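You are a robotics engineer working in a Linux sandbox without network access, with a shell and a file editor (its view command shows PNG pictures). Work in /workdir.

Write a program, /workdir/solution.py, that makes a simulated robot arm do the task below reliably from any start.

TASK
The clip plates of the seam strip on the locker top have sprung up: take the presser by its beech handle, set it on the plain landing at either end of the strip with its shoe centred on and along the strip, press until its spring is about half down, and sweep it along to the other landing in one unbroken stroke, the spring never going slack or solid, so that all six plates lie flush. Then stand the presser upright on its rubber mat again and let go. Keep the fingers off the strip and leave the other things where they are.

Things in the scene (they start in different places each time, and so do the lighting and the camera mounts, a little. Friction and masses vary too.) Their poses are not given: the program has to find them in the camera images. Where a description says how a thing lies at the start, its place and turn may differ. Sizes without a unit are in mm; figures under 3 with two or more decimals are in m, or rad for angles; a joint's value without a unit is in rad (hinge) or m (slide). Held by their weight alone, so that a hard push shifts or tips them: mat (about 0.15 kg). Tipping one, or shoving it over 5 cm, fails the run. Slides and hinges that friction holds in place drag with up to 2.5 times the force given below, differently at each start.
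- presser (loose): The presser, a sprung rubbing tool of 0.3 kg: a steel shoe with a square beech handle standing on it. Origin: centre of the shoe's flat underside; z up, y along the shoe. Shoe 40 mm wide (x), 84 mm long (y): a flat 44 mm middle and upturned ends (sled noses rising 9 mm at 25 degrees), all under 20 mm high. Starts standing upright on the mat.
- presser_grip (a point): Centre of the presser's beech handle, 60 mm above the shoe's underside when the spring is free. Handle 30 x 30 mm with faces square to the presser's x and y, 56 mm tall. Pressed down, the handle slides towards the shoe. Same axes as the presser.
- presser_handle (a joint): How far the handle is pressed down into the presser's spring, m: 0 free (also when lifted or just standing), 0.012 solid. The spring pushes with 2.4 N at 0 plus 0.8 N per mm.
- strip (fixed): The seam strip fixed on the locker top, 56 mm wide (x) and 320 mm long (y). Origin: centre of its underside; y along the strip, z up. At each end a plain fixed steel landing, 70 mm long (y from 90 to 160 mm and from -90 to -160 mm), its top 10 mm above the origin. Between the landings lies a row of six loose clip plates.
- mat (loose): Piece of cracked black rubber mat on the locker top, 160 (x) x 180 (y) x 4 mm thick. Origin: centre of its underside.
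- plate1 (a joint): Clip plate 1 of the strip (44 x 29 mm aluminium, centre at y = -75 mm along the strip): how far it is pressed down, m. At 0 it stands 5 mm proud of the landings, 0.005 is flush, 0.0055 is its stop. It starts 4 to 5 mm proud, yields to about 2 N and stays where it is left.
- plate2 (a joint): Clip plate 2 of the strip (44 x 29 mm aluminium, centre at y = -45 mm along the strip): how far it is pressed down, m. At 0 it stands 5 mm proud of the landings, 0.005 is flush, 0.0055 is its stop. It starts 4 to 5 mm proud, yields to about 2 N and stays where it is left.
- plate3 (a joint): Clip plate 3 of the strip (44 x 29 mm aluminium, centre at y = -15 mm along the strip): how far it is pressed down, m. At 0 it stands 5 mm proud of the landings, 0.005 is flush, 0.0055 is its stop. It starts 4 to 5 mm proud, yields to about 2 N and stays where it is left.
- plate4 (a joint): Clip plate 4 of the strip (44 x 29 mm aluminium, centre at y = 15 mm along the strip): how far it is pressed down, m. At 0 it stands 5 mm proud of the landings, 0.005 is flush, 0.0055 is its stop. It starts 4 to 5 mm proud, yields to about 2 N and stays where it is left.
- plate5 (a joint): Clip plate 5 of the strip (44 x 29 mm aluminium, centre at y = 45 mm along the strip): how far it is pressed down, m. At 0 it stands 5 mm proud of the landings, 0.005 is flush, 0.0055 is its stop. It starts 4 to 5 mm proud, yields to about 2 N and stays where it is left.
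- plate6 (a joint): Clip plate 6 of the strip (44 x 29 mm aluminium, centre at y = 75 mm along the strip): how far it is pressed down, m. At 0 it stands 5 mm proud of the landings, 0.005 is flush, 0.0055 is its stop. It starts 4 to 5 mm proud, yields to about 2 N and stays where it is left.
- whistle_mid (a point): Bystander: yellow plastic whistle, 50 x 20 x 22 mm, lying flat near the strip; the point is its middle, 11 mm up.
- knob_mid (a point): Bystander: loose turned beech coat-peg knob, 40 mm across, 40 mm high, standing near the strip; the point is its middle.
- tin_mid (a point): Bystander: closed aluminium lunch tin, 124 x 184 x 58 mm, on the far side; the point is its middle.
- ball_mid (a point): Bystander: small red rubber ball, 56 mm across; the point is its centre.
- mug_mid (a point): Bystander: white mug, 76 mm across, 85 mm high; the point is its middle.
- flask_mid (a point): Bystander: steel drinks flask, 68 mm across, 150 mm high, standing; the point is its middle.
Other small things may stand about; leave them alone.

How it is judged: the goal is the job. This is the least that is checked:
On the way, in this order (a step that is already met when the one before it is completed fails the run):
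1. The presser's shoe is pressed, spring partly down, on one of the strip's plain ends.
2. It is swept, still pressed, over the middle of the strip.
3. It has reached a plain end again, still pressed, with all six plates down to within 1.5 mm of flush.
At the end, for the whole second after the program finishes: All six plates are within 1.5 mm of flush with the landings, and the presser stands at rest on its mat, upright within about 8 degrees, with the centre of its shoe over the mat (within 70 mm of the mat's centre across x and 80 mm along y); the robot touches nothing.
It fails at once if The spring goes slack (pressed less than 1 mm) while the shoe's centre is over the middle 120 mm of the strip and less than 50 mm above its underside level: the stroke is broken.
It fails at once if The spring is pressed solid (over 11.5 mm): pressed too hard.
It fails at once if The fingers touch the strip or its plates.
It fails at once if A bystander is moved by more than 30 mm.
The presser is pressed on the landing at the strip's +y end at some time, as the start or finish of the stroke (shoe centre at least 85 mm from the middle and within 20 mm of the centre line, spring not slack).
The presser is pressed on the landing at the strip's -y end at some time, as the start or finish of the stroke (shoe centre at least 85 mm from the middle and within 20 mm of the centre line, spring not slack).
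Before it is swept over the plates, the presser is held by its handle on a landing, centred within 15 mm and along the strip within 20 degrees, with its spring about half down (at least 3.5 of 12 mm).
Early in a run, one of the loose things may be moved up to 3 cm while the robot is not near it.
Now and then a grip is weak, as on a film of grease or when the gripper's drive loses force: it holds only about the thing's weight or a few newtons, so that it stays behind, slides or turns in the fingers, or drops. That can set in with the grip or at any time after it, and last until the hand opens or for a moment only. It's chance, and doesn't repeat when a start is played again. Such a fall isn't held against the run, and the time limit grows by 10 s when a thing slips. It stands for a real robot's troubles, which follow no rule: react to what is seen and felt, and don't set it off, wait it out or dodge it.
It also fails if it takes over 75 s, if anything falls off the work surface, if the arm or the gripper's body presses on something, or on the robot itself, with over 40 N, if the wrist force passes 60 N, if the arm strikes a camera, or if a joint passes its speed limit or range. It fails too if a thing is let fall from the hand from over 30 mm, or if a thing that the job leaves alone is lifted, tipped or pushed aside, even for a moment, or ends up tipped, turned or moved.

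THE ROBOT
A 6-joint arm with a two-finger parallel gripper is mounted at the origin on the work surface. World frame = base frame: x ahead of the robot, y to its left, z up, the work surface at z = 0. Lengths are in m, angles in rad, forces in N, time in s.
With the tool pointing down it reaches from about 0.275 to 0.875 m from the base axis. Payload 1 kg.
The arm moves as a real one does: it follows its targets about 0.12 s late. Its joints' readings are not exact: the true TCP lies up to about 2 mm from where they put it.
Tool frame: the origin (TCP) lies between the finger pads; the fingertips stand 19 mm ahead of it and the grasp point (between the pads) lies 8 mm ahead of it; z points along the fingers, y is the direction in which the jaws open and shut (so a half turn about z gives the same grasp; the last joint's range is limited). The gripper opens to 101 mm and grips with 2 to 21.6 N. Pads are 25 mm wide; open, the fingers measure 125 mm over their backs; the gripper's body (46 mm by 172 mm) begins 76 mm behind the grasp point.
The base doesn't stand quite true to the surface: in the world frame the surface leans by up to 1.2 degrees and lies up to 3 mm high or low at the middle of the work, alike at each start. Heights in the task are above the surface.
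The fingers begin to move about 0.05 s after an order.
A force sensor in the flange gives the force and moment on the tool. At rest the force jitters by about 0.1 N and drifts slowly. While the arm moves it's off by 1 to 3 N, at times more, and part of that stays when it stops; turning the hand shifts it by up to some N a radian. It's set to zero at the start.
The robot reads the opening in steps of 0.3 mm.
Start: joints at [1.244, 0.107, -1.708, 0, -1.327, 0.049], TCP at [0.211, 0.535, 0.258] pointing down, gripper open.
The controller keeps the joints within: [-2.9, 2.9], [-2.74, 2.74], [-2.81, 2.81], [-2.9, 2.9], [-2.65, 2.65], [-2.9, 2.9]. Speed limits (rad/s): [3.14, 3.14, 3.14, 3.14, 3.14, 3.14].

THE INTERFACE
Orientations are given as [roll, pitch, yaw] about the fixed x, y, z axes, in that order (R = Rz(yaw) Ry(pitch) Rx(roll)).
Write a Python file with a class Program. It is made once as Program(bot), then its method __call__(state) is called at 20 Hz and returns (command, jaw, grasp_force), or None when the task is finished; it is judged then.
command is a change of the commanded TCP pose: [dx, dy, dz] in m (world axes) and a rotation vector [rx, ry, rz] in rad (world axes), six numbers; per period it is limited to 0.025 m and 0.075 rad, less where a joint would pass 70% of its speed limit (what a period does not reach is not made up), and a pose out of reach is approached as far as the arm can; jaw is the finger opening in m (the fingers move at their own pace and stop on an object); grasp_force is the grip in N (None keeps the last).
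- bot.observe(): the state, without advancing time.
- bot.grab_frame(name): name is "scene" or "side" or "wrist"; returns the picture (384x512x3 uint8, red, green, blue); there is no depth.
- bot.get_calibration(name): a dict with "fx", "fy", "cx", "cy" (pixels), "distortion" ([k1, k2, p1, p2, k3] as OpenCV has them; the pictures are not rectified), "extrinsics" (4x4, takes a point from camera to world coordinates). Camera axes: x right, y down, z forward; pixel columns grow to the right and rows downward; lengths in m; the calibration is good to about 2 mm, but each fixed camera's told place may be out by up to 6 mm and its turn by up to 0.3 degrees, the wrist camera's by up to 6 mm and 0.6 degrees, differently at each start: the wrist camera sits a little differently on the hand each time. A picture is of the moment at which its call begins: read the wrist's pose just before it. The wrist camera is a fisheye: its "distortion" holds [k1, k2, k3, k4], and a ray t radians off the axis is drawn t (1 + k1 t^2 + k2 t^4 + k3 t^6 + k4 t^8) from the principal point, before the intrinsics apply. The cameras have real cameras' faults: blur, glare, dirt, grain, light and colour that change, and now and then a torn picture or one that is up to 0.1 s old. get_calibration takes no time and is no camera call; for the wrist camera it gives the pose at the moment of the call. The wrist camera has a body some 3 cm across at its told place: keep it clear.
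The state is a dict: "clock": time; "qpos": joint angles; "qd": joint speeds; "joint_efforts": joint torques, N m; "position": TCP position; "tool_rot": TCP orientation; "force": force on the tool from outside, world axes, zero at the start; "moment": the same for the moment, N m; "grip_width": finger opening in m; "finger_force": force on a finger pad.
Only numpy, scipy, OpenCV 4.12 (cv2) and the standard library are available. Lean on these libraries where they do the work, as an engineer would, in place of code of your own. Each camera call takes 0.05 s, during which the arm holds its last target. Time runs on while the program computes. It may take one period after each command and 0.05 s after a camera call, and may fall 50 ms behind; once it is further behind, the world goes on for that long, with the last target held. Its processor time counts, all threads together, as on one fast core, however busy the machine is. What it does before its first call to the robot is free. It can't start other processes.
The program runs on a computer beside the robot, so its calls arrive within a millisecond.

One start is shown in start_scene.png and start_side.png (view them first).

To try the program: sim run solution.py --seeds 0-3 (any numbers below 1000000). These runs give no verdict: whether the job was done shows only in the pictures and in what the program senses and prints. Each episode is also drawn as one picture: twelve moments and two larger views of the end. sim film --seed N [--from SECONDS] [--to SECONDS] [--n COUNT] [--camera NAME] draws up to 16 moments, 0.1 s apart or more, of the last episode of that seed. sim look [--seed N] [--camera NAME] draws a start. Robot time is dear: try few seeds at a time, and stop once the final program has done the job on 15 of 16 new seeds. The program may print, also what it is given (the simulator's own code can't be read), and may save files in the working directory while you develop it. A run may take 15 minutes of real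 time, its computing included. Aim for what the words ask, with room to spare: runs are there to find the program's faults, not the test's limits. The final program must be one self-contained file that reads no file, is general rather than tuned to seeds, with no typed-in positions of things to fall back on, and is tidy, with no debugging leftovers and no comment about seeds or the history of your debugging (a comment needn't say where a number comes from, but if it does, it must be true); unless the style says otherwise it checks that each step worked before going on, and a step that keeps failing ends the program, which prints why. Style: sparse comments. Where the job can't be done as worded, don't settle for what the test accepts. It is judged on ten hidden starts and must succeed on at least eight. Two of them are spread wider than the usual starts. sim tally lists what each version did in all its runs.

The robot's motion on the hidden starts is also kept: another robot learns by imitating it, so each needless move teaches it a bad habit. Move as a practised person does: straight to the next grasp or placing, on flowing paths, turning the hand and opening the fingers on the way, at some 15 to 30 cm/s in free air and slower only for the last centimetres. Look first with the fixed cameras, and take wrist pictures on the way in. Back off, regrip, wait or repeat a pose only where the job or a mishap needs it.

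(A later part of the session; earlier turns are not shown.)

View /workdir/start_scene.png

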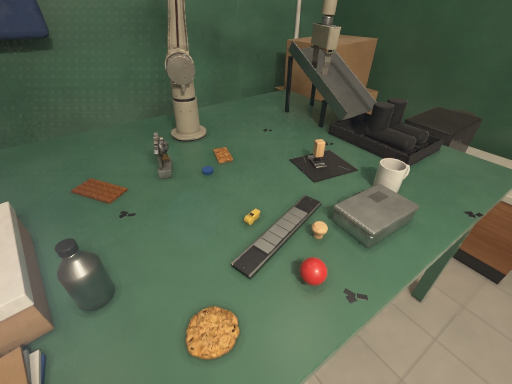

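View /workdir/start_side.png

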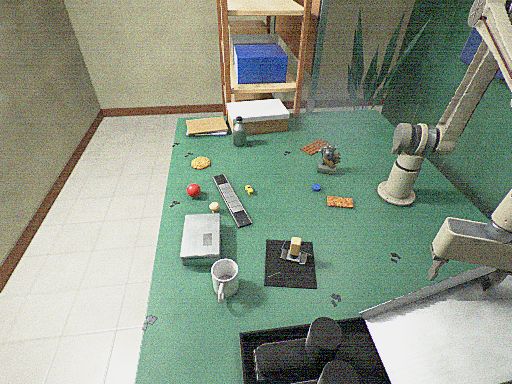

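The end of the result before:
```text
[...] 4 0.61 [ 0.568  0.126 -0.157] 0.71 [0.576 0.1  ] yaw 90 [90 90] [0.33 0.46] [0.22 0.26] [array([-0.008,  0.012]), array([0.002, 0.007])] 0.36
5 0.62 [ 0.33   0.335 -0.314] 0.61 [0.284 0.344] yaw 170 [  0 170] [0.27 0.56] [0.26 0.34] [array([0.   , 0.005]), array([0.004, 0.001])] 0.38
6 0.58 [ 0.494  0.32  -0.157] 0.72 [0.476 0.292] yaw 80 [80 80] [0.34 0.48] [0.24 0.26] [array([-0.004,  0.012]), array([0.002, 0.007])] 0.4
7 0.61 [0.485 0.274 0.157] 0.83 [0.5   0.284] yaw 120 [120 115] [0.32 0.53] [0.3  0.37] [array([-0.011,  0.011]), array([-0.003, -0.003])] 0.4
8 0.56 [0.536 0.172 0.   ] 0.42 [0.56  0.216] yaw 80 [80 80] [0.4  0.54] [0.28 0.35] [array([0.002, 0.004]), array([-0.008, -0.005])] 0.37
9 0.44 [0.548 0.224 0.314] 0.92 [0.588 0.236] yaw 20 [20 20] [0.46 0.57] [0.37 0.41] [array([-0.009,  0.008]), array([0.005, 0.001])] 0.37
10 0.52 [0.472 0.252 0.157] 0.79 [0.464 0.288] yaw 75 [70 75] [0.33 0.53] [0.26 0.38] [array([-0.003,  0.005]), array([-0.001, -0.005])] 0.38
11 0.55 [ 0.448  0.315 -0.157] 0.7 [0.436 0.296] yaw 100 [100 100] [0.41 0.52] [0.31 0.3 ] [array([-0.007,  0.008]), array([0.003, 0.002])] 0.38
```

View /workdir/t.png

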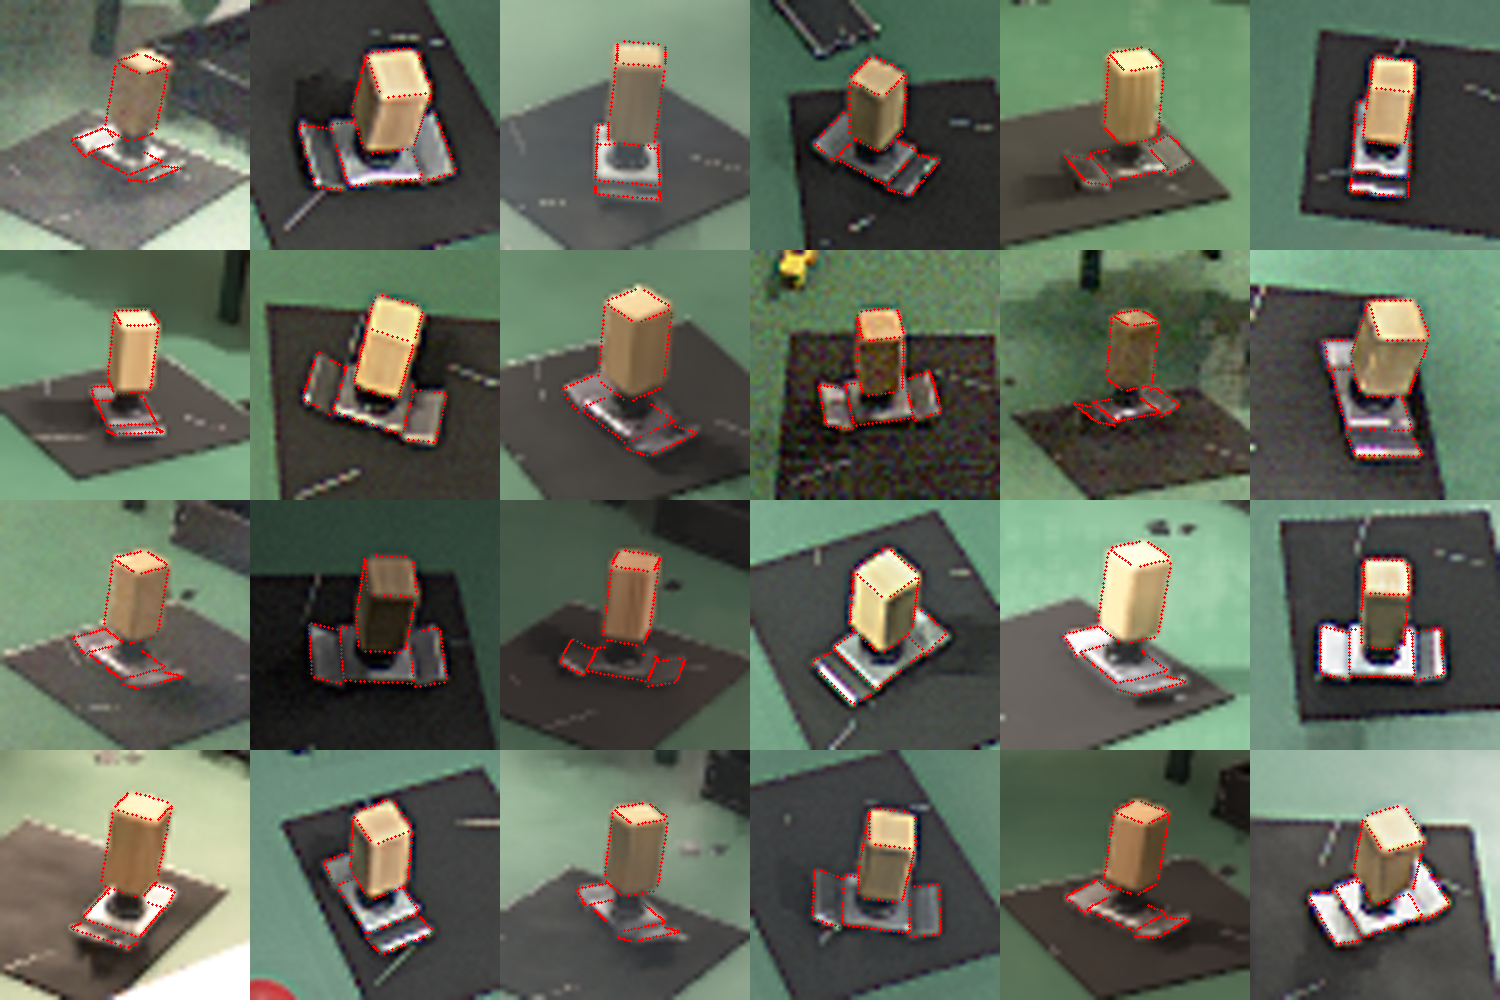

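```bash
cd /workdir; cat > v1.py <<'E'
from scipy.spatial.transform import Rotation as Rot
import pickle,time,os
def hand(yaw): return Rot.from_euler('xyz',[np.pi,0,yaw])
class Program:
    def __init__(s,bot):
        s.bot=bot; s.log=[]; s.pics=[]; s.gen=s.job(); s.tag=''
    def __call__(s,st):
        s.st=st
        r=next(s.gen,None)
        s.log.append(dict(st,cmd=s.p.copy(),yaw=s.yaw,tag=s.tag))
        if r is None: pickle.dump((s.log,s.pics),open('/workdir/d/last.pkl','wb'))
        return r
    def pic(s,n):
        st=s.bot.observe(); c=s.bot.get_calibration(n); im=s.bot.grab_frame(n); s.pics.append((n,s.tag,st,c,im)); return View(im,c)
    def to(s,p,yaw):
        d=np.clip(p-s.p,-.024,.024); s.p=s.p+d; R=hand(yaw); w=(R*s.R.inv()).as_rotvec(); w*=min(1,.07/(np.linalg.norm(w)+1e-9)); s.R=Rot.from_rotvec(w)*s.R; s.yaw=yaw
        return np.r_[d,w],s.jaw,21.
    def move(s,pts,yaw,T,pics=0):
        pts=[s.p.copy()]+[np.array(p) for p in pts]; y0=s.yaw; t0=s.st['clock']; k=0
        while True:
            k+=1
            if pics and k%pics==0: s.pic('wrist')
            u=min(1,(s.bot.observe()['clock']-t0+.05)/T); u=u*u*(3-2*u); q=pts
            while len(q)>1: q=[a+(b-a)*u for a,b in zip(q,q[1:])]
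            yield s.to(q[0],y0+(yaw-y0)*min(1,u*1.3))
            if u>=1: return
    def wait(s,n):
        for _ in range(n): yield s.to(s.p,s.yaw)
    def touch(s,df):
        yield from s.wait(4); f0=s.st['force'][2]
        for _ in range(100):
            if s.st['force'][2]-f0>df: break
            yield s.to(s.p-[0,0,.0005],s.yaw)
        yield from s.wait(6)
    def job(s):
        s.p=s.st['position'].copy(); s.R=Rot.from_euler('xyz',s.st['tool_rot']); s.yaw=s.st['tool_rot'][2]; s.jaw=.1
        vs=[s.pic('scene'),s.pic('side')]
        st,mat,h,*_=coarse(vs); st=st[1]
        ys=np.radians(np.arange(0,180,5)); g=grid(.012,.001); org=np.r_[h[1],.008]
        S=np.array([[score(v,E,presser_edges,org,y,g) for y in ys] for v in vs for E in [edgemap(v.img,.7)]])
        k=S.max(2).sum(0).argmax(); P=h[1]+np.mean([g[x[k].argmax()] for x in S],0); py=ys[k]
        py=(py-.5+np.pi/2)%np.pi-np.pi/2+.5
        print(P,py,st,mat)
        s.jaw=.075; s.tag='approach'
        yield from s.move([s.p+[.08,0,.08],[*P,.28],[*P,.15]],py,2.2,3)
        yield from s.wait(5); s.tag='hover'; v=s.pic('wrist')
        ys=py+np.radians(np.arange(-10,11,2)); E=edgemap(v.img,1.5); org=np.r_[P,.008]
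        S=np.array([score(v,E,presser_edges,org,y,g) for y in ys]); k,j=np.unravel_index(S.argmax(),S.shape); print(S.max(),g[j],ys[k]-py)
        P=P+g[j]; py=ys[k]; s.tag='down'
        yield from s.move([[*P,.13],[*P,.082]],py,1,3)
        yield from s.wait(4); s.pic('wrist'); s.jaw=0; s.tag='close'
        yield from s.wait(16); s.pic('wrist'); s.tag='carry'
        d=rot2(st[2])@[0,1]; A=st[:2]+d*.125; B=st[:2]-d*.125
        yield from s.move([[*P,.18],[*A,.18],[*A,.105]],st[2],2,3)
        s.tag='land'; yield from s.touch(8.5); s.pic('wrist'); f=s.st['force'][2]; s.tag='sweep'
        for i in range(1,81):
            u=i/80; u=u*u*(3-2*u)
            yield s.to(np.r_[A+(B-A)*u,s.p[2]+.00005*(s.st['force'][2]-f)],s.yaw)
        s.tag='end'; yield from s.wait(8); s.pic('wrist'); s.tag='up'
        yield from s.move([s.p+[0,0,.015]],s.yaw,2); s.tag='back'; M=mat[1][:2]
        yield from s.move([[*B,.2],[*B,.2],[*M,.2],[*M,.095]],s.yaw,2.5,3)
        s.tag='set'; yield from s.touch(5); s.jaw=.07; yield from s.wait(10); s.tag='leave'
        yield from s.move([s.p+[0,0,.08]],s.yaw,1,3)
E
cat per.py v1.py > dev.py; for s in 3 9; do sim run dev.py --seeds $s; cp d/last.pkl d/a$s.pkl; done; ls pics
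cat > plot.py <<'E'
import pickle,sys,numpy as np,cv2
log,pics=pickle.load(open(sys.argv[1],'rb'))[:2]
try:
    import matplotlib; matplotlib.use('Agg'); import matplotlib.pyplot as plt
except ImportError: print('nompl'); sys.exit()
E
python3 plot.py d/a3.pkl
```

```text
seed 3: ran (23.79 s, 0.29 s of it while the program computed)
  peaks (forces smoothed over 0.04 s; joint_speed as a share of its limit): {'wrist_N': 10.12, 'joint_speed': 0.41}
  printed:
    [0.372 0.304] 1.0471975511965974 [ 0.49892973 -0.20938969  0.05235988] (0.6608114242553711, array([ 0.3556632 ,  0.31761835, -0.15707963]))
    0.63716215 [-0.001  0.   ] 0.03490658503988664
seed 3 drawn, picture: /workdir/pics/film_13_3.png
1 run
seed 9: ran (29.38 s, 0.33 s of it while the program computed)
  peaks (forces smoothed over 0.04 s; joint_speed as a share of its limit): {'wrist_N': 5.75, 'joint_speed': 0.32}
  printed:
    [0.588  0.2395] 0.34906585039886595 [ 0.64085523 -0.06836676  0.20943951] (0.43491387367248535, array([0.54826196, 0.22368116, 0.31415927]))
    0.5356388 [ 0.006 -0.011] 0.034906585039886584
seed 9 drawn, picture: /workdir/pics/film_14_9.png
1 run
film_13_3.png
film_14_9.png
nompl
```

View /workdir/pics/film_13_3.png

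```bash
cd /workdir; cat > plot.py <<'E'
import pickle,sys,numpy as np,cv2
np.set_printoptions(suppress=True,linewidth=200,precision=1)
log,pics=pickle.load(open(sys.argv[1],'rb'))[:2]
tags=sys.argv[3].split(',') if len(sys.argv)>3 else None
for l in log[::int(sys.argv[2])]:
    if tags and l['tag'] not in tags: continue
    print('%.2f %-8s'%(l['clock'],l['tag']),l['position']*1000,(l['cmd']-l['position'])*1000,l['force'],l['moment']*100,'%.1f %.1f'%(l['grip_width']*1000,l['finger_force']),np.degrees((l['tool_rot']-[np.pi,0,l['yaw']]+np.pi)%(2*np.pi)-np.pi))
E
cat > pm.py <<'E'
import pickle,sys,numpy as np,cv2
log,pics=pickle.load(open(sys.argv[1],'rb'))[:2]
ims=[]
for n,t,st,c,im in [p for p in pics if p[0]=='wrist'][::int(sys.argv[2])]:
    im=im[:,:,::-1].copy(); cv2.putText(im,'%s %.2f z%.3f'%(t,st['clock'],st['position'][2]),(5,20),0,.6,(0,0,255),2); ims.append(im)
while len(ims)%4: ims.append(ims[0]*0)
cv2.imwrite('t.png',np.vstack([np.hstack(ims[i:i+4]) for i in range(0,len(ims),4)]))
E
python3 plot.py d/a3.pkl 3; python3 pm.py d/a3.pkl 3
```

View /workdir/t.png

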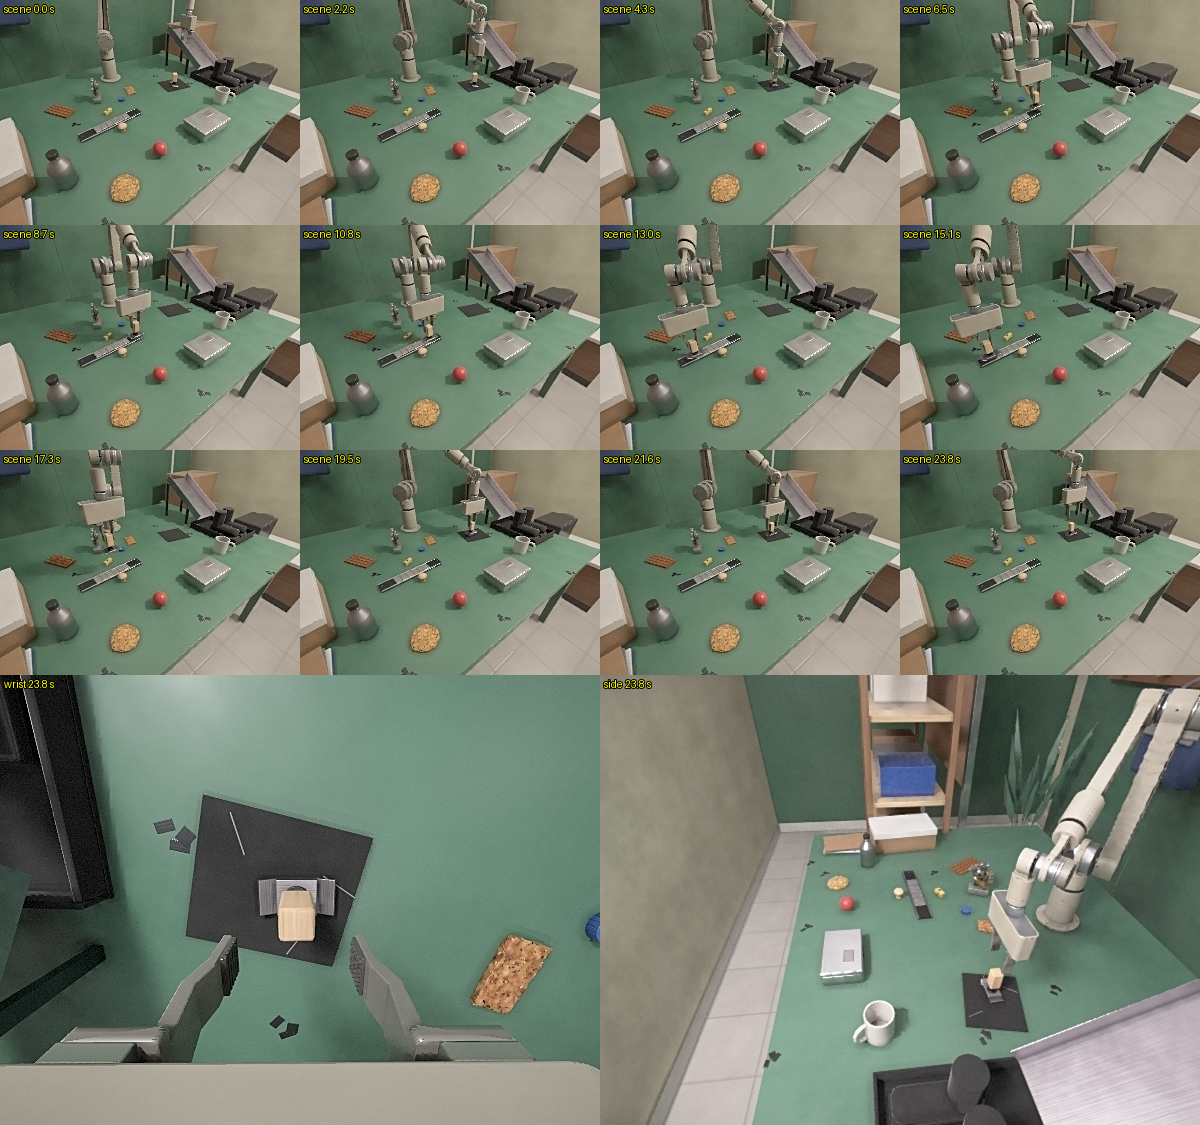

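```text
0.00 approach [210.5 535.  252. ] [24.  -7.1 20.9] [0. 0. 0.] [-0.6  0.1  0.5] 100.7 0.0 [0.1 0.5 1.1]
0.59 approach [234.3 526.6 268.8] [ 25.  -16.9  16.2] [ 3.1 -0.6  0.1] [-13.2 -27.9  -0.4] 85.1 0.0 [-0.4  0.   1. ]
0.79 approach [260.5 508.  287.3] [ 26.1 -31.    2.7] [ 1.8 -1.  -1. ] [-12.  -19.5  -2.2] 75.3 0.0 [-0.3 -0.6  1. ]
0.99 approach [287.  473.5 292.1] [ 26.9 -40.3  -8.3] [ 2.2 -2.  -0.3] [-17.1 -14.3  -1.1] 75.0 0.0 [-0.2 -0.6  1.1]
1.19 approach [312.3 430.  284.5] [ 25.3 -43.3 -18.7] [ 1.2 -2.2 -0.8] [-15.6  -9.7   0.3] 75.0 0.0 [-0.2 -0.6  1.2]
1.39 approach [333.5 386.4 266. ] [ 21.8 -39.7 -27.7] [ 0.3 -1.6 -0.3] [-13.4  -5.3  -1.5] 75.0 0.0 [-0.1 -0.5  1.2]
1.59 approach [349.4 348.9 237.8] [ 16.7 -29.  -31.5] [-0.2 -2.2 -0.4] [-9.2 -0.6  0.1] 75.0 0.0 [-0.1 -0.5  0.3]
1.79 approach [358.7 324.  205.7] [ 12.1 -16.7 -29.2] [ 0.5 -1.8 -1.5] [-8.2  4.2 -0.1] 75.0 0.0 [-0.  -0.5  0. ]
1.99 approach [363.  312.9 176.7] [  8.9  -8.8 -21. ] [-0.3  0.1 -1.6] [-4.7  3.4 -0.4] 75.0 0.0 [-0.  -0.5  0. ]
2.19 approach [364.2 310.  157.2] [ 7.8 -6.  -7.2] [-0.4  0.  -1.8] [-3.4  4.3  0.4] 75.0 0.0 [-0.  -0.5  0.1]
2.34 approach [365.2 310.3 153.4] [ 6.8 -6.3 -3.4] [-0.2 -0.2 -0.5] [ 0.1  0.1 -0.1] 75.0 0.0 [-0.1 -0.6  0.1]
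2.49 down     [365.1 310.1 153. ] [ 6.8 -6.1 -4.1] [-0.5 -0.3 -0.6] [-1.4  2.  -0.2] 75.0 0.0 [-0.1 -0.6 -0. ]
2.74 down     [365.1 309.9 150.8] [  6.6  -5.9 -10.7] [ 0.2 -0.1 -0.5] [-0.6  1.4  0.1] 75.0 0.0 [-0.1 -0.6 -0.4]
2.94 down     [364.2 309.1 140. ] [  7.   -5.1 -17. ] [-0.1 -0.5 -1.3] [-1.4  2.5 -1. ] 75.0 0.0 [-0.1 -0.5 -0.6]
3.14 down     [363.6 308.5 121.6] [  7.4  -4.5 -20.2] [-0.7 -0.1 -1.1] [-2.6  3.4  0.1] 75.0 0.0 [-0.1 -0.4 -0.6]
3.34 down     [363.2 308.4 100.1] [  7.8  -4.4 -15.5] [-0.6 -1.1 -1.9] [-2.6  4.2  0.3] 75.0 0.0 [-0.  -0.3 -0. ]
3.54 down     [363.2 308.8  85.5] [ 7.8 -4.8 -3.5] [-0.7  0.4 -0.8] [-2.5  3.2 -0.1] 75.0 0.0 [-0.  -0.4  0. ]
3.69 down     [364.2 309.8  84.6] [ 6.8 -5.8 -2.6] [-0.1  0.3 -0.3] [ 0.4 -0.3 -0.5] 75.0 0.0 [-0.1 -0.6  0.1]
3.89 close    [364.  309.7  84.4] [ 7.  -5.7 -2.4] [-0.   0.3 -0.3] [-0.2  0.8 -0.7] 72.0 0.0 [-0.1 -0.6  0.1]
4.04 close    [363.5 309.3  83.9] [ 7.5 -5.3 -1.9] [-0.  -0.4 -0.5] [-1.5  3.5  0.4] 52.5 0.0 [-0.1 -0.5  0. ]
4.19 close    [366.  308.9  85.6] [ 5.  -4.9 -3.6] [ 1.  -1.4  1.7] [-59.4 -52.1  -1.1] 31.3 15.7 [-0.4 -0.6  0.2]
4.34 close    [365.8 309.2  85.5] [ 5.2 -5.2 -3.5] [ 1.4 -2.   1.9] [-41.5 -36.9   0.6] 31.0 20.1 [-0.4 -0.6  0.2]
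4.49 close    [365.8 309.1  85.5] [ 5.2 -5.1 -3.5] [ 1.5 -1.9  2.3] [-37.5 -33.8  -0.5] 31.0 20.0 [-0.4 -0.6  0.2]
4.69 carry    [365.8 309.2  85.5] [ 5.3 -5.4  1.1] [ 1.5 -1.7  2.2] [-38.7 -34.1   0.1] 31.0 20.0 [-0.4 -0.6  1.4]
4.89 carry    [361.  308.5  86.7] [ 12.3 -11.7  17.2] [ 0.3  3.  -5.9] [29.6  3.3  2. ] 31.0 19.8 [ 0.2 -0.3  4.5]
5.09 carry    [364.4 301.5 104.8] [ 17.5 -32.6  21.7] [ 0.6  2.6 -4.7] [44.8 -7.2  0.2] 31.0 19.8 [ 0.1 -0.5  7.4]
5.29 carry    [374.8 274.7 128.6] [ 25.  -62.8  17.7] [ 0.1  5.3 -5.4] [70.7  7.9  1.1] 31.0 19.7 [ 0.2 -0.8  9.7]
5.49 carry    [391.4 220.4 147.1] [ 33.5 -80.5  10.3] [-1.2  3.8 -4.9] [55.4 23.2  0.9] 31.0 19.7 [ 0.2 -0.6 10.9]
5.69 carry    [415.7 150.9 157.5] [ 35.9 -83.   -0.5] [-2.1  2.4 -2.6] [33.  23.4  0.2] 30.3 20.4 [ 0.1 -0.5 11.2]
5.89 carry    [439.8  80.9 156. ] [ 33.9 -85.   -9.4] [-2.5  2.7 -2.6] [31.1 24.1 -0.5] 30.3 20.4 [ 0.1 -0.3 10.6]
6.09 carry    [460.   10.7 145.2] [ 26.8 -77.5 -14.9] [-2.1  0.8 -2.6] [26.2 25.3 -1.7] 30.3 20.4 [ 0.  -0.2  1.8]
6.29 carry    [471.9 -49.6 128.5] [ 19.8 -32.9 -14.2] [-1.8  0.3 -2.7] [14.4 21.9 -1.6] 30.3 20.4 [ 0.  -0.1 -0. ]
6.49 carry    [476.3 -64.9 112.6] [ 16.1 -19.7  -7.2] [-1.3  0.3 -3.6] [24.  21.9 -1.1] 30.3 20.4 [ 0.2 -0.  -0. ]
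6.69 land     [479.3 -67.6 106.2] [ 13.1 -17.   -1.2] [-0.7 -0.1 -4.3] [11.3 10.7 -1.2] 30.3 20.5 [ 0.  -0.3  0.1]
6.84 land     [481.7 -68.4 107.2] [ 10.7 -16.2  -2.7] [ 0.3 -1.1 -3.5] [ 3.7 -2.9 -1.8] 30.3 20.5 [-0.1 -0.7  0.1]
6.99 land     [480.5 -68.7 106. ] [ 11.9 -15.9  -3. ] [-0.  -1.6 -4.1] [ 0.7 10.6 -1.2] 30.3 20.5 [-0.1 -0.5  0.1]
7.14 land     [481.8 -69.1 105.5] [ 10.6 -15.4  -4. ] [ 0.2 -1.4 -3.9] [-1.7  2.6 -1.9] 30.3 20.5 [-0.1 -0.7  0.1]
7.29 land     [480.9 -69.2 103.1] [ 11.5 -15.4  -3.1] [-0.2 -1.8 -4. ] [-0.8  2.9 -1.8] 30.3 20.5 [-0.1 -0.5  0. ]
7.44 land     [481.1 -69.2 101.6] [ 11.3 -15.4  -3.1] [ 0.1 -1.4 -3.7] [-0.3  1.9 -1. ] 30.3 20.5 [-0.1 -0.6  0. ]
7.59 land     [480.8 -69.2  99.9] [ 11.6 -15.4  -2.9] [ 0.1 -1.8 -3.7] [-2.2  1.6 -1.5] 30.3 20.5 [-0.1 -0.5  0. ]
7.74 land     [480.8 -69.2  98.5] [ 11.5 -15.4  -3. ] [ 0.4 -1.6 -3.6] [-0.4  1.5 -1.7] 30.3 20.5 [-0.1 -0.5  0. ]
7.89 land     [480.8 -69.2  96.9] [ 11.6 -15.4  -2.9] [ 0.1 -1.3 -3.7] [-0.4  1.6 -1.6] 30.3 20.5 [-0.1 -0.5  0. ]
8.04 land     [480.8 -69.2  95.4] [ 11.6 -15.4  -2.9] [ 0.3 -1.3 -3.4] [ 0.   1.8 -1.5] 30.3 20.5 [-0.1 -0.5  0. ]
8.19 land     [480.8 -69.2  93.9] [ 11.6 -15.4  -2.9] [ 0.2 -2.1 -3.7] [-1.   1.8 -1.6] 30.3 20.5 [-0.1 -0.5  0. ]
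8.34 land     [480.8 -69.2  92.4] [ 11.6 -15.4  -2.9] [ 0.2 -1.7 -3.7] [-0.6  0.6 -1.7] 30.3 20.5 [-0.1 -0.5  0. ]
8.49 land     [480.8 -69.2  90.9] [ 11.6 -15.4  -2.9] [ 0.1 -1.5 -4. ] [-0.7  2.3 -0.7] 30.3 20.5 [-0.1 -0.5  0. ]
8.64 land     [481.2 -69.3  90.1] [ 11.1 -15.3  -3.6] [-0.4 -1.3 -2. ] [ 2.3  4.4 -0.2] 30.3 20.4 [-0.1 -0.6  0.1]
8.79 land     [482.1 -69.3  90. ] [ 10.3 -15.2  -5. ] [-0.7 -0.9  1.1] [13.4 22.2  1. ] 30.3 20.4 [-0.1 -0.7  0.1]
8.94 land     [482.6 -69.4  88.6] [  9.8 -15.1  -5.1] [-0.5 -1.1  2.2] [15.  16.6  0.8] 30.3 20.3 [-0.2 -0.8  0.1]
9.09 land     [482.6 -69.5  87. ] [  9.8 -15.1  -5. ] [-0.7 -1.2  3.6] [15.2 16.   0.3] 30.3 20.3 [-0.2 -0.8  0.1]
9.24 land     [482.6 -69.5  85.3] [  9.8 -15.   -4.8] [-0.8 -1.5  4.9] [15.2 14.6  0.5] 30.3 20.3 [-0.2 -0.8  0.1]
9.39 land     [482.6 -69.6  84. ] [  9.8 -15.   -3.5] [-0.9 -1.5  5.6] [15.  15.1  1.4] 30.3 20.3 [-0.2 -0.8  0.1]
9.54 land     [482.6 -69.6  83.8] [  9.8 -15.   -3.3] [-1.  -1.5  5.7] [15.9 18.6  2.1] 30.3 20.3 [-0.2 -0.8  0.1]
9.74 sweep    [482.6 -69.6  83.8] [  9.8 -16.   -3.4] [-0.9 -1.5  5.7] [16.4 17.1  1.3] 30.3 20.3 [-0.2 -0.8  0.1]
9.89 sweep    [482.6 -70.   83.6] [ 10.  -18.6  -3.2] [-0.6 -0.8  5.8] [18.9 13.  -0.5] 30.3 20.4 [-0.1 -0.8  0. ]
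10.04 sweep    [482.5 -71.6  83. ] [ 10.3 -21.8  -2.7] [0.  1.1 5.8] [69.1  3.5 -1.4] 30.0 20.6 [ 0.  -0.8 -0.1]
10.19 sweep    [482.6 -76.1  82.8] [ 10.6 -23.6  -2.5] [0.1 0.7 5.6] [64.6  3.9 -1.6] 30.0 20.9 [ 0.  -0.8 -0. ]
10.34 sweep    [482.9 -82.3  82.7] [ 10.7 -25.3  -2.5] [-0.4  0.2  5.3] [62.4  6.2 -0.2] 30.0 20.9 [-0.  -0.8 -0. ]
10.49 sweep    [483.3 -90.1  82.6] [ 10.8 -26.7  -2.4] [-1.   0.3  6.3] [61.6  5.4 -0.7] 30.0 20.9 [-0.  -0.8 -0. ]
10.64 sweep    [483.6 -98.   82.3] [ 11.  -29.1  -2.2] [-0.5  1.8  5.3] [85.9  4.   2.9] 30.0 20.9 [ 0.1 -0.7  0. ]
10.79 sweep    [ 484.4 -109.4   82.5] [ 10.8 -29.1  -2.4] [-0.4  1.   5.5] [55.5  3.7 -0.2] 30.0 20.9 [-0.  -0.8 -0. ]
10.94 sweep    [ 484.8 -120.7   82.3] [ 11.  -30.   -2.4] [0.1 0.2 5.8] [57.7  4.8 -0.9] 30.0 20.9 [-0.  -0.7 -0. ]
11.09 sweep    [ 485.2 -131.8   81.9] [ 11.3 -31.7  -2. ] [-0.4  1.1  5.2] [59.9  6.5 -2.9] 30.0 20.9 [ 0.  -0.7 -0. ]
11.24 sweep    [ 486.3 -145.4   81.9] [ 10.9 -31.6  -2.2] [-0.   1.   5.5] [51.4 -0.5 -0.2] 30.0 20.9 [-0.  -0.8  0. ]
11.39 sweep    [ 487.1 -157.2   81.6] [ 10.8 -33.5  -2. ] [0.6 2.8 5.6] [91.  -8.7  2.8] 30.0 20.9 [ 0.1 -0.8  0. ]
11.54 sweep    [ 488.1 -173.1   81.8] [ 10.6 -31.6  -2.3] [ 0.3 -0.1  5.8] [44.5 -3.1 -0.9] 30.0 20.9 [-0.1 -0.8  0. ]
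11.69 sweep    [ 488.7 -185.1   81.3] [ 10.7 -33.6  -1.9] [0.8 3.2 5.6] [ 85.3 -11.7   1.6] 30.0 20.9 [ 0.1 -0.7  0. ]
11.84 sweep    [ 489.7 -201.3   81.6] [ 10.5 -31.4  -2.3] [0.6 0.1 4.8] [32.7 -4.5 -0.8] 30.0 20.9 [-0.1 -0.8 -0. ]
11.99 sweep    [ 490.4 -213.7   81.1] [ 10.5 -32.6  -2. ] [1.3 2.8 5.3] [ 79.9 -18.4  -0.3] 30.0 20.9 [ 0.  -0.8 -0. ]
12.14 sweep    [ 491.3 -228.4   81. ] [ 10.2 -31.2  -1.9] [1.6 0.4 5.9] [ 42.6 -16.3  -1. ] 30.0 20.9 [-0.1 -0.8 -0. ]
12.29 sweep    [ 492.1 -241.4   81. ] [ 10.1 -30.8  -1.9] [0.9 1.5 6.2] [ 61.5 -22.2   2.7] 30.0 20.9 [-0.1 -0.8  0.1]
12.44 sweep    [ 492.6 -253.    80.5] [ 10.3 -31.2  -1.5] [1.1 0.8 5.5] [ 44.5 -11.1  -3. ] 30.0 20.9 [ 0.  -0.7  0. ]
12.59 sweep    [ 493.6 -266.4   81. ] [  9.8 -28.8  -2. ] [1.2 1.2 4.9] [ 48.9 -17.9  -0.9] 30.0 20.9 [-0.1 -0.8  0. ]
12.74 sweep    [ 494.3 -277.9   80.9] [  9.7 -27.3  -2. ] [1.5 0.5 5.5] [ 46.1 -20.1  -1.9] 30.0 20.9 [-0.1 -0.8 -0. ]
12.89 sweep    [ 494.9 -287.8   80.7] [  9.5 -26.1  -1.9] [2.1 0.2 5.1] [ 51.4 -24.1  -1.8] 30.0 20.9 [-0.1 -0.8 -0. ]
13.04 sweep    [ 495.4 -296.8   80.6] [  9.4 -24.6  -1.9] [1.8 0.5 5.9] [ 44.4 -22.2  -2.9] 30.0 20.9 [-0.1 -0.8 -0. ]
13.19 sweep    [ 495.7 -304.3   80.5] [  9.4 -23.   -1.8] [1.6 0.4 5.5] [ 47.6 -21.9  -4.2] 30.0 20.9 [-0.1 -0.8 -0.1]
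13.34 sweep    [ 494.4 -310.2   79.9] [ 10.9 -21.2  -1.2] [0.  0.2 6.7] [52.2  2.3 -0.4] 30.0 20.9 [-0.  -0.6 -0. ]
13.49 sweep    [ 494.4 -314.4   79.7] [ 11.1 -19.4  -1.1] [0.6 0.7 6.4] [57.1  2.3  0.1] 30.0 20.9 [ 0.  -0.5  0. ]
13.64 end      [ 494.5 -316.8   79.7] [ 11.  -17.4  -1.1] [0.6 0.8 6.6] [59.3  0.4  0.2] 30.0 20.9 [ 0.  -0.5  0. ]
13.79 end      [ 494.5 -317.5   79.7] [ 11.  -16.7  -1.1] [0.1 0.7 6.5] [58.7  1.6 -0.6] 30.0 20.9 [ 0.  -0.5  0. ]
13.94 end      [ 494.5 -317.5   79.7] [ 11.  -16.7  -1.1] [-0.   0.5  6.4] [59.7  1.3 -0.6] 30.0 20.9 [ 0.  -0.5  0. ]
14.14 up       [ 494.5 -317.5   79.7] [ 11.  -16.7  -0.8] [0.2 0.6 6.4] [60.3  1.  -0.3] 30.0 20.9 [ 0.  -0.5  0. ]
14.29 up       [ 494.5 -317.5   79.7] [ 11.  -16.7  -0.2] [0.4 0.6 6.1] [59.7  0.4 -0.2] 30.0 20.9 [ 0.  -0.5  0. ]
14.44 up       [ 494.5 -317.5   79.9] [ 11.  -16.7   0.7] [0.4 0.7 6.1] [58.1 -3.2 -0.7] 30.0 20.9 [ 0.  -0.5  0. ]
14.59 up       [ 494.5 -317.5   80.5] [ 11.  -16.7   1.4] [0.3 0.6 5.6] [53.9 -5.4 -0. ] 30.0 20.9 [ 0.  -0.5  0. ]
14.74 up       [ 494.5 -317.5   81.4] [ 11.  -16.7   2. ] [0.2 0.4 4.8] [ 49.4 -10.5  -0.6] 30.0 20.9 [ 0.  -0.5  0. ]
14.89 up       [ 494.4 -317.5   82.4] [ 11.1 -16.7   2.6] [0.6 0.2 4. ] [ 41.2 -17.5  -1.5] 30.0 20.9 [ 0.  -0.5  0. ]
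15.04 up       [ 493.8 -318.    84.2] [ 11.7 -16.2   2.5] [ 0.6 -1.1  2.7] [ 29.2 -20.   -2.7] 30.0 20.9 [-0.  -0.5  0. ]
15.19 up       [ 493.1 -318.4   85.9] [ 12.3 -15.9   2.5] [ 1.5 -1.   1.3] [ 18.5 -21.2  -1.3] 30.0 20.9 [-0.  -0.4  0. ]
15.34 up       [ 492.  -318.4   86.7] [ 13.5 -15.8   3.2] [ 0.8 -1.6 -1. ] [ -1.6 -14.6  -2.5] 30.0 20.9 [-0.  -0.3  0. ]
15.49 up       [ 490.4 -317.5   86.9] [ 15.1 -16.8   4.4] [ 0.3 -1.6 -4.4] [-0.7  0.3 -2.1] 30.0 20.9 [ 0.1 -0.1  0. ]
15.64 up       [ 491.5 -318.1   89.6] [ 14.  -16.1   2.8] [ 0.9 -1.1 -3.5] [-1.8  1.4 -1.3] 30.0 20.9 [ 0.  -0.2  0. ]
15.79 up       [ 493.2 -319.1   93.1] [ 12.3 -15.1   0.1] [ 0.7 -1.3 -3.8] [-2.5  0.4 -1.6] 30.0 20.9 [-0.1 -0.5  0. ]
15.94 up       [ 493.2 -318.9   93.9] [ 12.3 -15.3  -0.3] [ 0.5 -1.6 -4.1] [-1.3  2.7 -2. ] 30.0 20.9 [-0.1 -0.5  0. ]
16.09 back     [ 493.7 -319.    94.8] [ 11.8 -15.2   0.8] [ 0.1 -1.5 -4.2] [-0.4  2.  -1.4] 30.0 20.9 [-0.1 -0.5  0. ]
16.29 back     [ 493.3 -318.5   97. ] [ 12.1 -15.5  12.5] [ 0.5 -1.8 -4.4] [-2.9 -2.5 -1.5] 30.0 20.9 [-0.  -0.5  0. ]
16.49 back     [ 495.3 -319.4  113.3] [  9.5 -12.1  18.2] [ 1.7 -2.5 -4.9] [-14.3 -20.   -0.9] 30.0 20.9 [-0.3 -0.8  0. ]
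16.69 back     [ 495.3 -316.8  135.6] [ 6.5 -1.8 18.7] [ 2.3 -3.9 -4.4] [-24.6 -28.7  -2. ] 30.0 20.9 [-0.4 -0.9  0. ]
16.89 back     [ 493.6 -303.5  159.6] [-0.2 21.6 13.4] [ 2.7 -4.  -4.7] [-39.3 -35.8  -2. ] 30.0 20.9 [-0.6 -1.1 -0. ]
17.09 back     [ 484.5 -265.2  177.3] [-7.7 55.4  6.9] [ 3.4 -3.8 -3.4] [-33.9 -32.6  -2.2] 30.0 20.9 [-0.5 -1.1 -0. ]
17.29 back     [ 467.9 -192.7  188.4] [-16.2  54.8  -1.9] [ 3.7 -1.2 -4.4] [ 12.5 -28.6  -1.4] 30.0 20.9 [-0.1 -1.2  0.1]
17.49 back     [ 442.4 -123.   190.4] [-20.7  57.2 -10.6] [ 2.1 -1.9 -4.8] [ -4.8 -10.8  -1.4] 30.0 20.9 [-0.1 -1.1  0.1]
17.69 back     [413.  -55.9 183.8] [-20.2  62.  -18.9] [ 1.1 -4.9 -2.7] [-39.   12.6  -1.9] 30.0 20.9 [-0.2 -0.9  0. ]
17.89 back     [386.3  11.2 169.7] [-15.2  66.9 -25.8] [-1.  -6.2 -3.1] [-62.1  20.9  -1.5] 30.0 20.9 [-0.3 -0.9  0. ]
18.09 back     [366.9  79.9 150.5] [ -7.3  70.3 -29.6] [-1.5 -6.6 -1.9] [-73.4  22.1  -2.9] 30.0 20.9 [-0.2 -1.   0.1]
18.29 back     [355.9 149.7 128.5] [  0.   72.4 -26.1] [ 0.4 -5.8 -2.1] [-71.4   7.   -1.6] 30.0 20.9 [-0.2 -0.9  0.1]
18.49 back     [353.6 221.7 111.4] [  2.1  72.5 -16.4] [ 2.  -5.5 -1.7] [-49.4 -18.6  -2.4] 30.0 20.9 [-0.  -1.   0.1]
18.64 set      [351.9 283.3 102.9] [ 3.8 10.9 -7.9] [-1.5  4.  -4.5] [62.5 25.3 -0.8] 30.0 20.9 [ 0.4 -0.7  0.2]
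18.79 set      [352.7 294.  103.3] [ 2.9  0.2 -9.3] [ 0.8 -0.4 -3.8] [ 7.5 -2.5 -1.8] 30.0 20.9 [ 0.1 -0.8  0.2]
18.94 set      [351.6 292.9 100.3] [ 4.   1.3 -7.8] [ 0.5 -1.2 -3.2] [ 1.6  1.9 -1.1] 30.0 20.9 [-0.1 -0.6  0. ]
19.09 set      [351.7 292.8  98.5] [ 4.   1.3 -7.5] [ 0.1 -1.7 -4. ] [-4.1  3.4 -1.9] 30.0 20.9 [-0.1 -0.6  0. ]
19.24 set      [352.  293.2  96.7] [ 3.7  1.  -7.2] [ 0.4 -1.5 -3.2] [-0.6 -1.2 -1.1] 30.0 20.9 [-0.1 -0.6  0. ]
19.39 set      [351.9 293.1  94.9] [ 3.8  1.  -6.9] [ 0.4 -1.8 -3.7] [-1.8  1.1 -1.3] 30.0 20.9 [-0.1 -0.6  0. ]
19.54 set      [351.7 293.   93.2] [ 3.9  1.1 -6.7] [ 0.6 -1.5 -3.6] [-1.8  0.8 -2.4] 30.0 20.9 [-0.1 -0.5  0. ]
19.69 set      [351.8 293.1  91.8] [ 3.9  1.1 -6.8] [ 0.7 -1.5 -3.4] [-1.7 -0.6 -1.1] 30.0 20.9 [-0.1 -0.5  0. ]
19.84 set      [351.7 293.   90.2] [ 3.9  1.1 -6.7] [ 0.7 -1.3 -3.4] [-1.6  0.  -0.9] 30.0 20.9 [-0.1 -0.5  0. ]
19.99 set      [351.7 293.2  88.7] [ 4.   1.  -6.7] [ 0.4 -1.  -3.3] [-0.2 -0.3 -1.7] 30.0 20.9 [-0.1 -0.5  0. ]
20.14 set      [351.6 293.2  87.2] [ 4.1  0.9 -6.7] [ 0.1 -1.3 -3.9] [-1.2  1.1 -1.2] 30.0 20.9 [-0.1 -0.5  0. ]
20.29 set      [351.6 293.3  85.7] [ 4.1  0.9 -6.7] [-0.  -1.3 -3.7] [-1.3 -0.3 -0.8] 30.0 20.9 [-0.1 -0.5  0. ]
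20.44 set      [351.8 293.4  85.3] [ 3.8  0.7 -7.8] [-0.8 -1.9 -0.8] [-12.4  18.6  -1.5] 30.0 20.9 [-0.1 -0.5  0.1]
20.59 set      [351.9 293.4  84.4] [ 3.8  0.7 -8.4] [-1.1 -2.7  1.9] [-27.4  36.4  -0.8] 30.0 20.9 [-0.1 -0.5  0.1]
20.74 set      [351.9 293.4  82.6] [ 3.8  0.7 -7.1] [-2.4 -3.4  3.4] [-32.6  43.9   0.9] 30.0 20.9 [-0.1 -0.6  0.1]
20.89 set      [351.9 293.4  81.6] [ 3.8  0.7 -6.1] [-1.8 -3.5  4.1] [-36.6  45.6   0.7] 30.0 20.9 [-0.1 -0.6  0.1]
21.04 set      [351.8 293.4  81.2] [ 3.8  0.8 -5.7] [-1.8 -3.1  4. ] [-36.   43.1   0.3] 30.0 20.9 [-0.1 -0.6  0.1]
21.19 set      [352.2 294.4  79.7] [ 3.4 -0.2 -4.2] [ 0.2 -1.2 -0.5] [-4.4  4.4 -1.3] 45.3 0.0 [ 0.1 -0.7 -0. ]
21.34 set      [352.4 294.3  79.6] [ 3.3 -0.2 -4.1] [ 0.3 -1.8 -0.7] [-3.9  2.5 -1.9] 65.9 0.0 [ 0.1 -0.7 -0. ]
21.49 leave    [352.5 294.4  79.6] [ 3.2 -0.3 -3.6] [ 0.6 -1.5 -0.1] [-3.1  0.6 -1.2] 69.8 0.0 [ 0.1 -0.7 -0. ]
21.69 leave    [351.3 293.3  80.3] [4.4 0.8 7.7] [ 0.4 -1.3 -0.2] [-2.9  2.8 -0.8] 70.1 0.0 [-0.1 -0.5 -0. ]
21.89 leave    [351.8 293.7  95.1] [ 3.9  0.4 14.4] [ 0.8 -1.4 -0.4] [-0.3  0.6 -1.8] 70.1 0.0 [-0.  -0.6  0. ]
22.09 leave    [352.6 294.2 118.5] [ 3.1 -0.1 14.5] [ 0.7 -1.6 -0.4] [-0.3 -1.8 -1. ] 70.1 0.0 [ 0.1 -0.8  0.1]
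22.29 leave    [352.6 294.3 141.6] [ 3.1 -0.1  9. ] [ 0.2 -1.1  1. ] [ 2.2 -3.  -0.6] 70.1 0.0 [ 0.1 -0.8  0.1]
22.49 leave    [352.2 293.9 157.4] [ 3.5  0.3 -1.9] [ 0.1 -1.1  0.4] [-0.4 -1.1 -1.1] 70.1 0.0 [-0.  -0.7  0.1]
```

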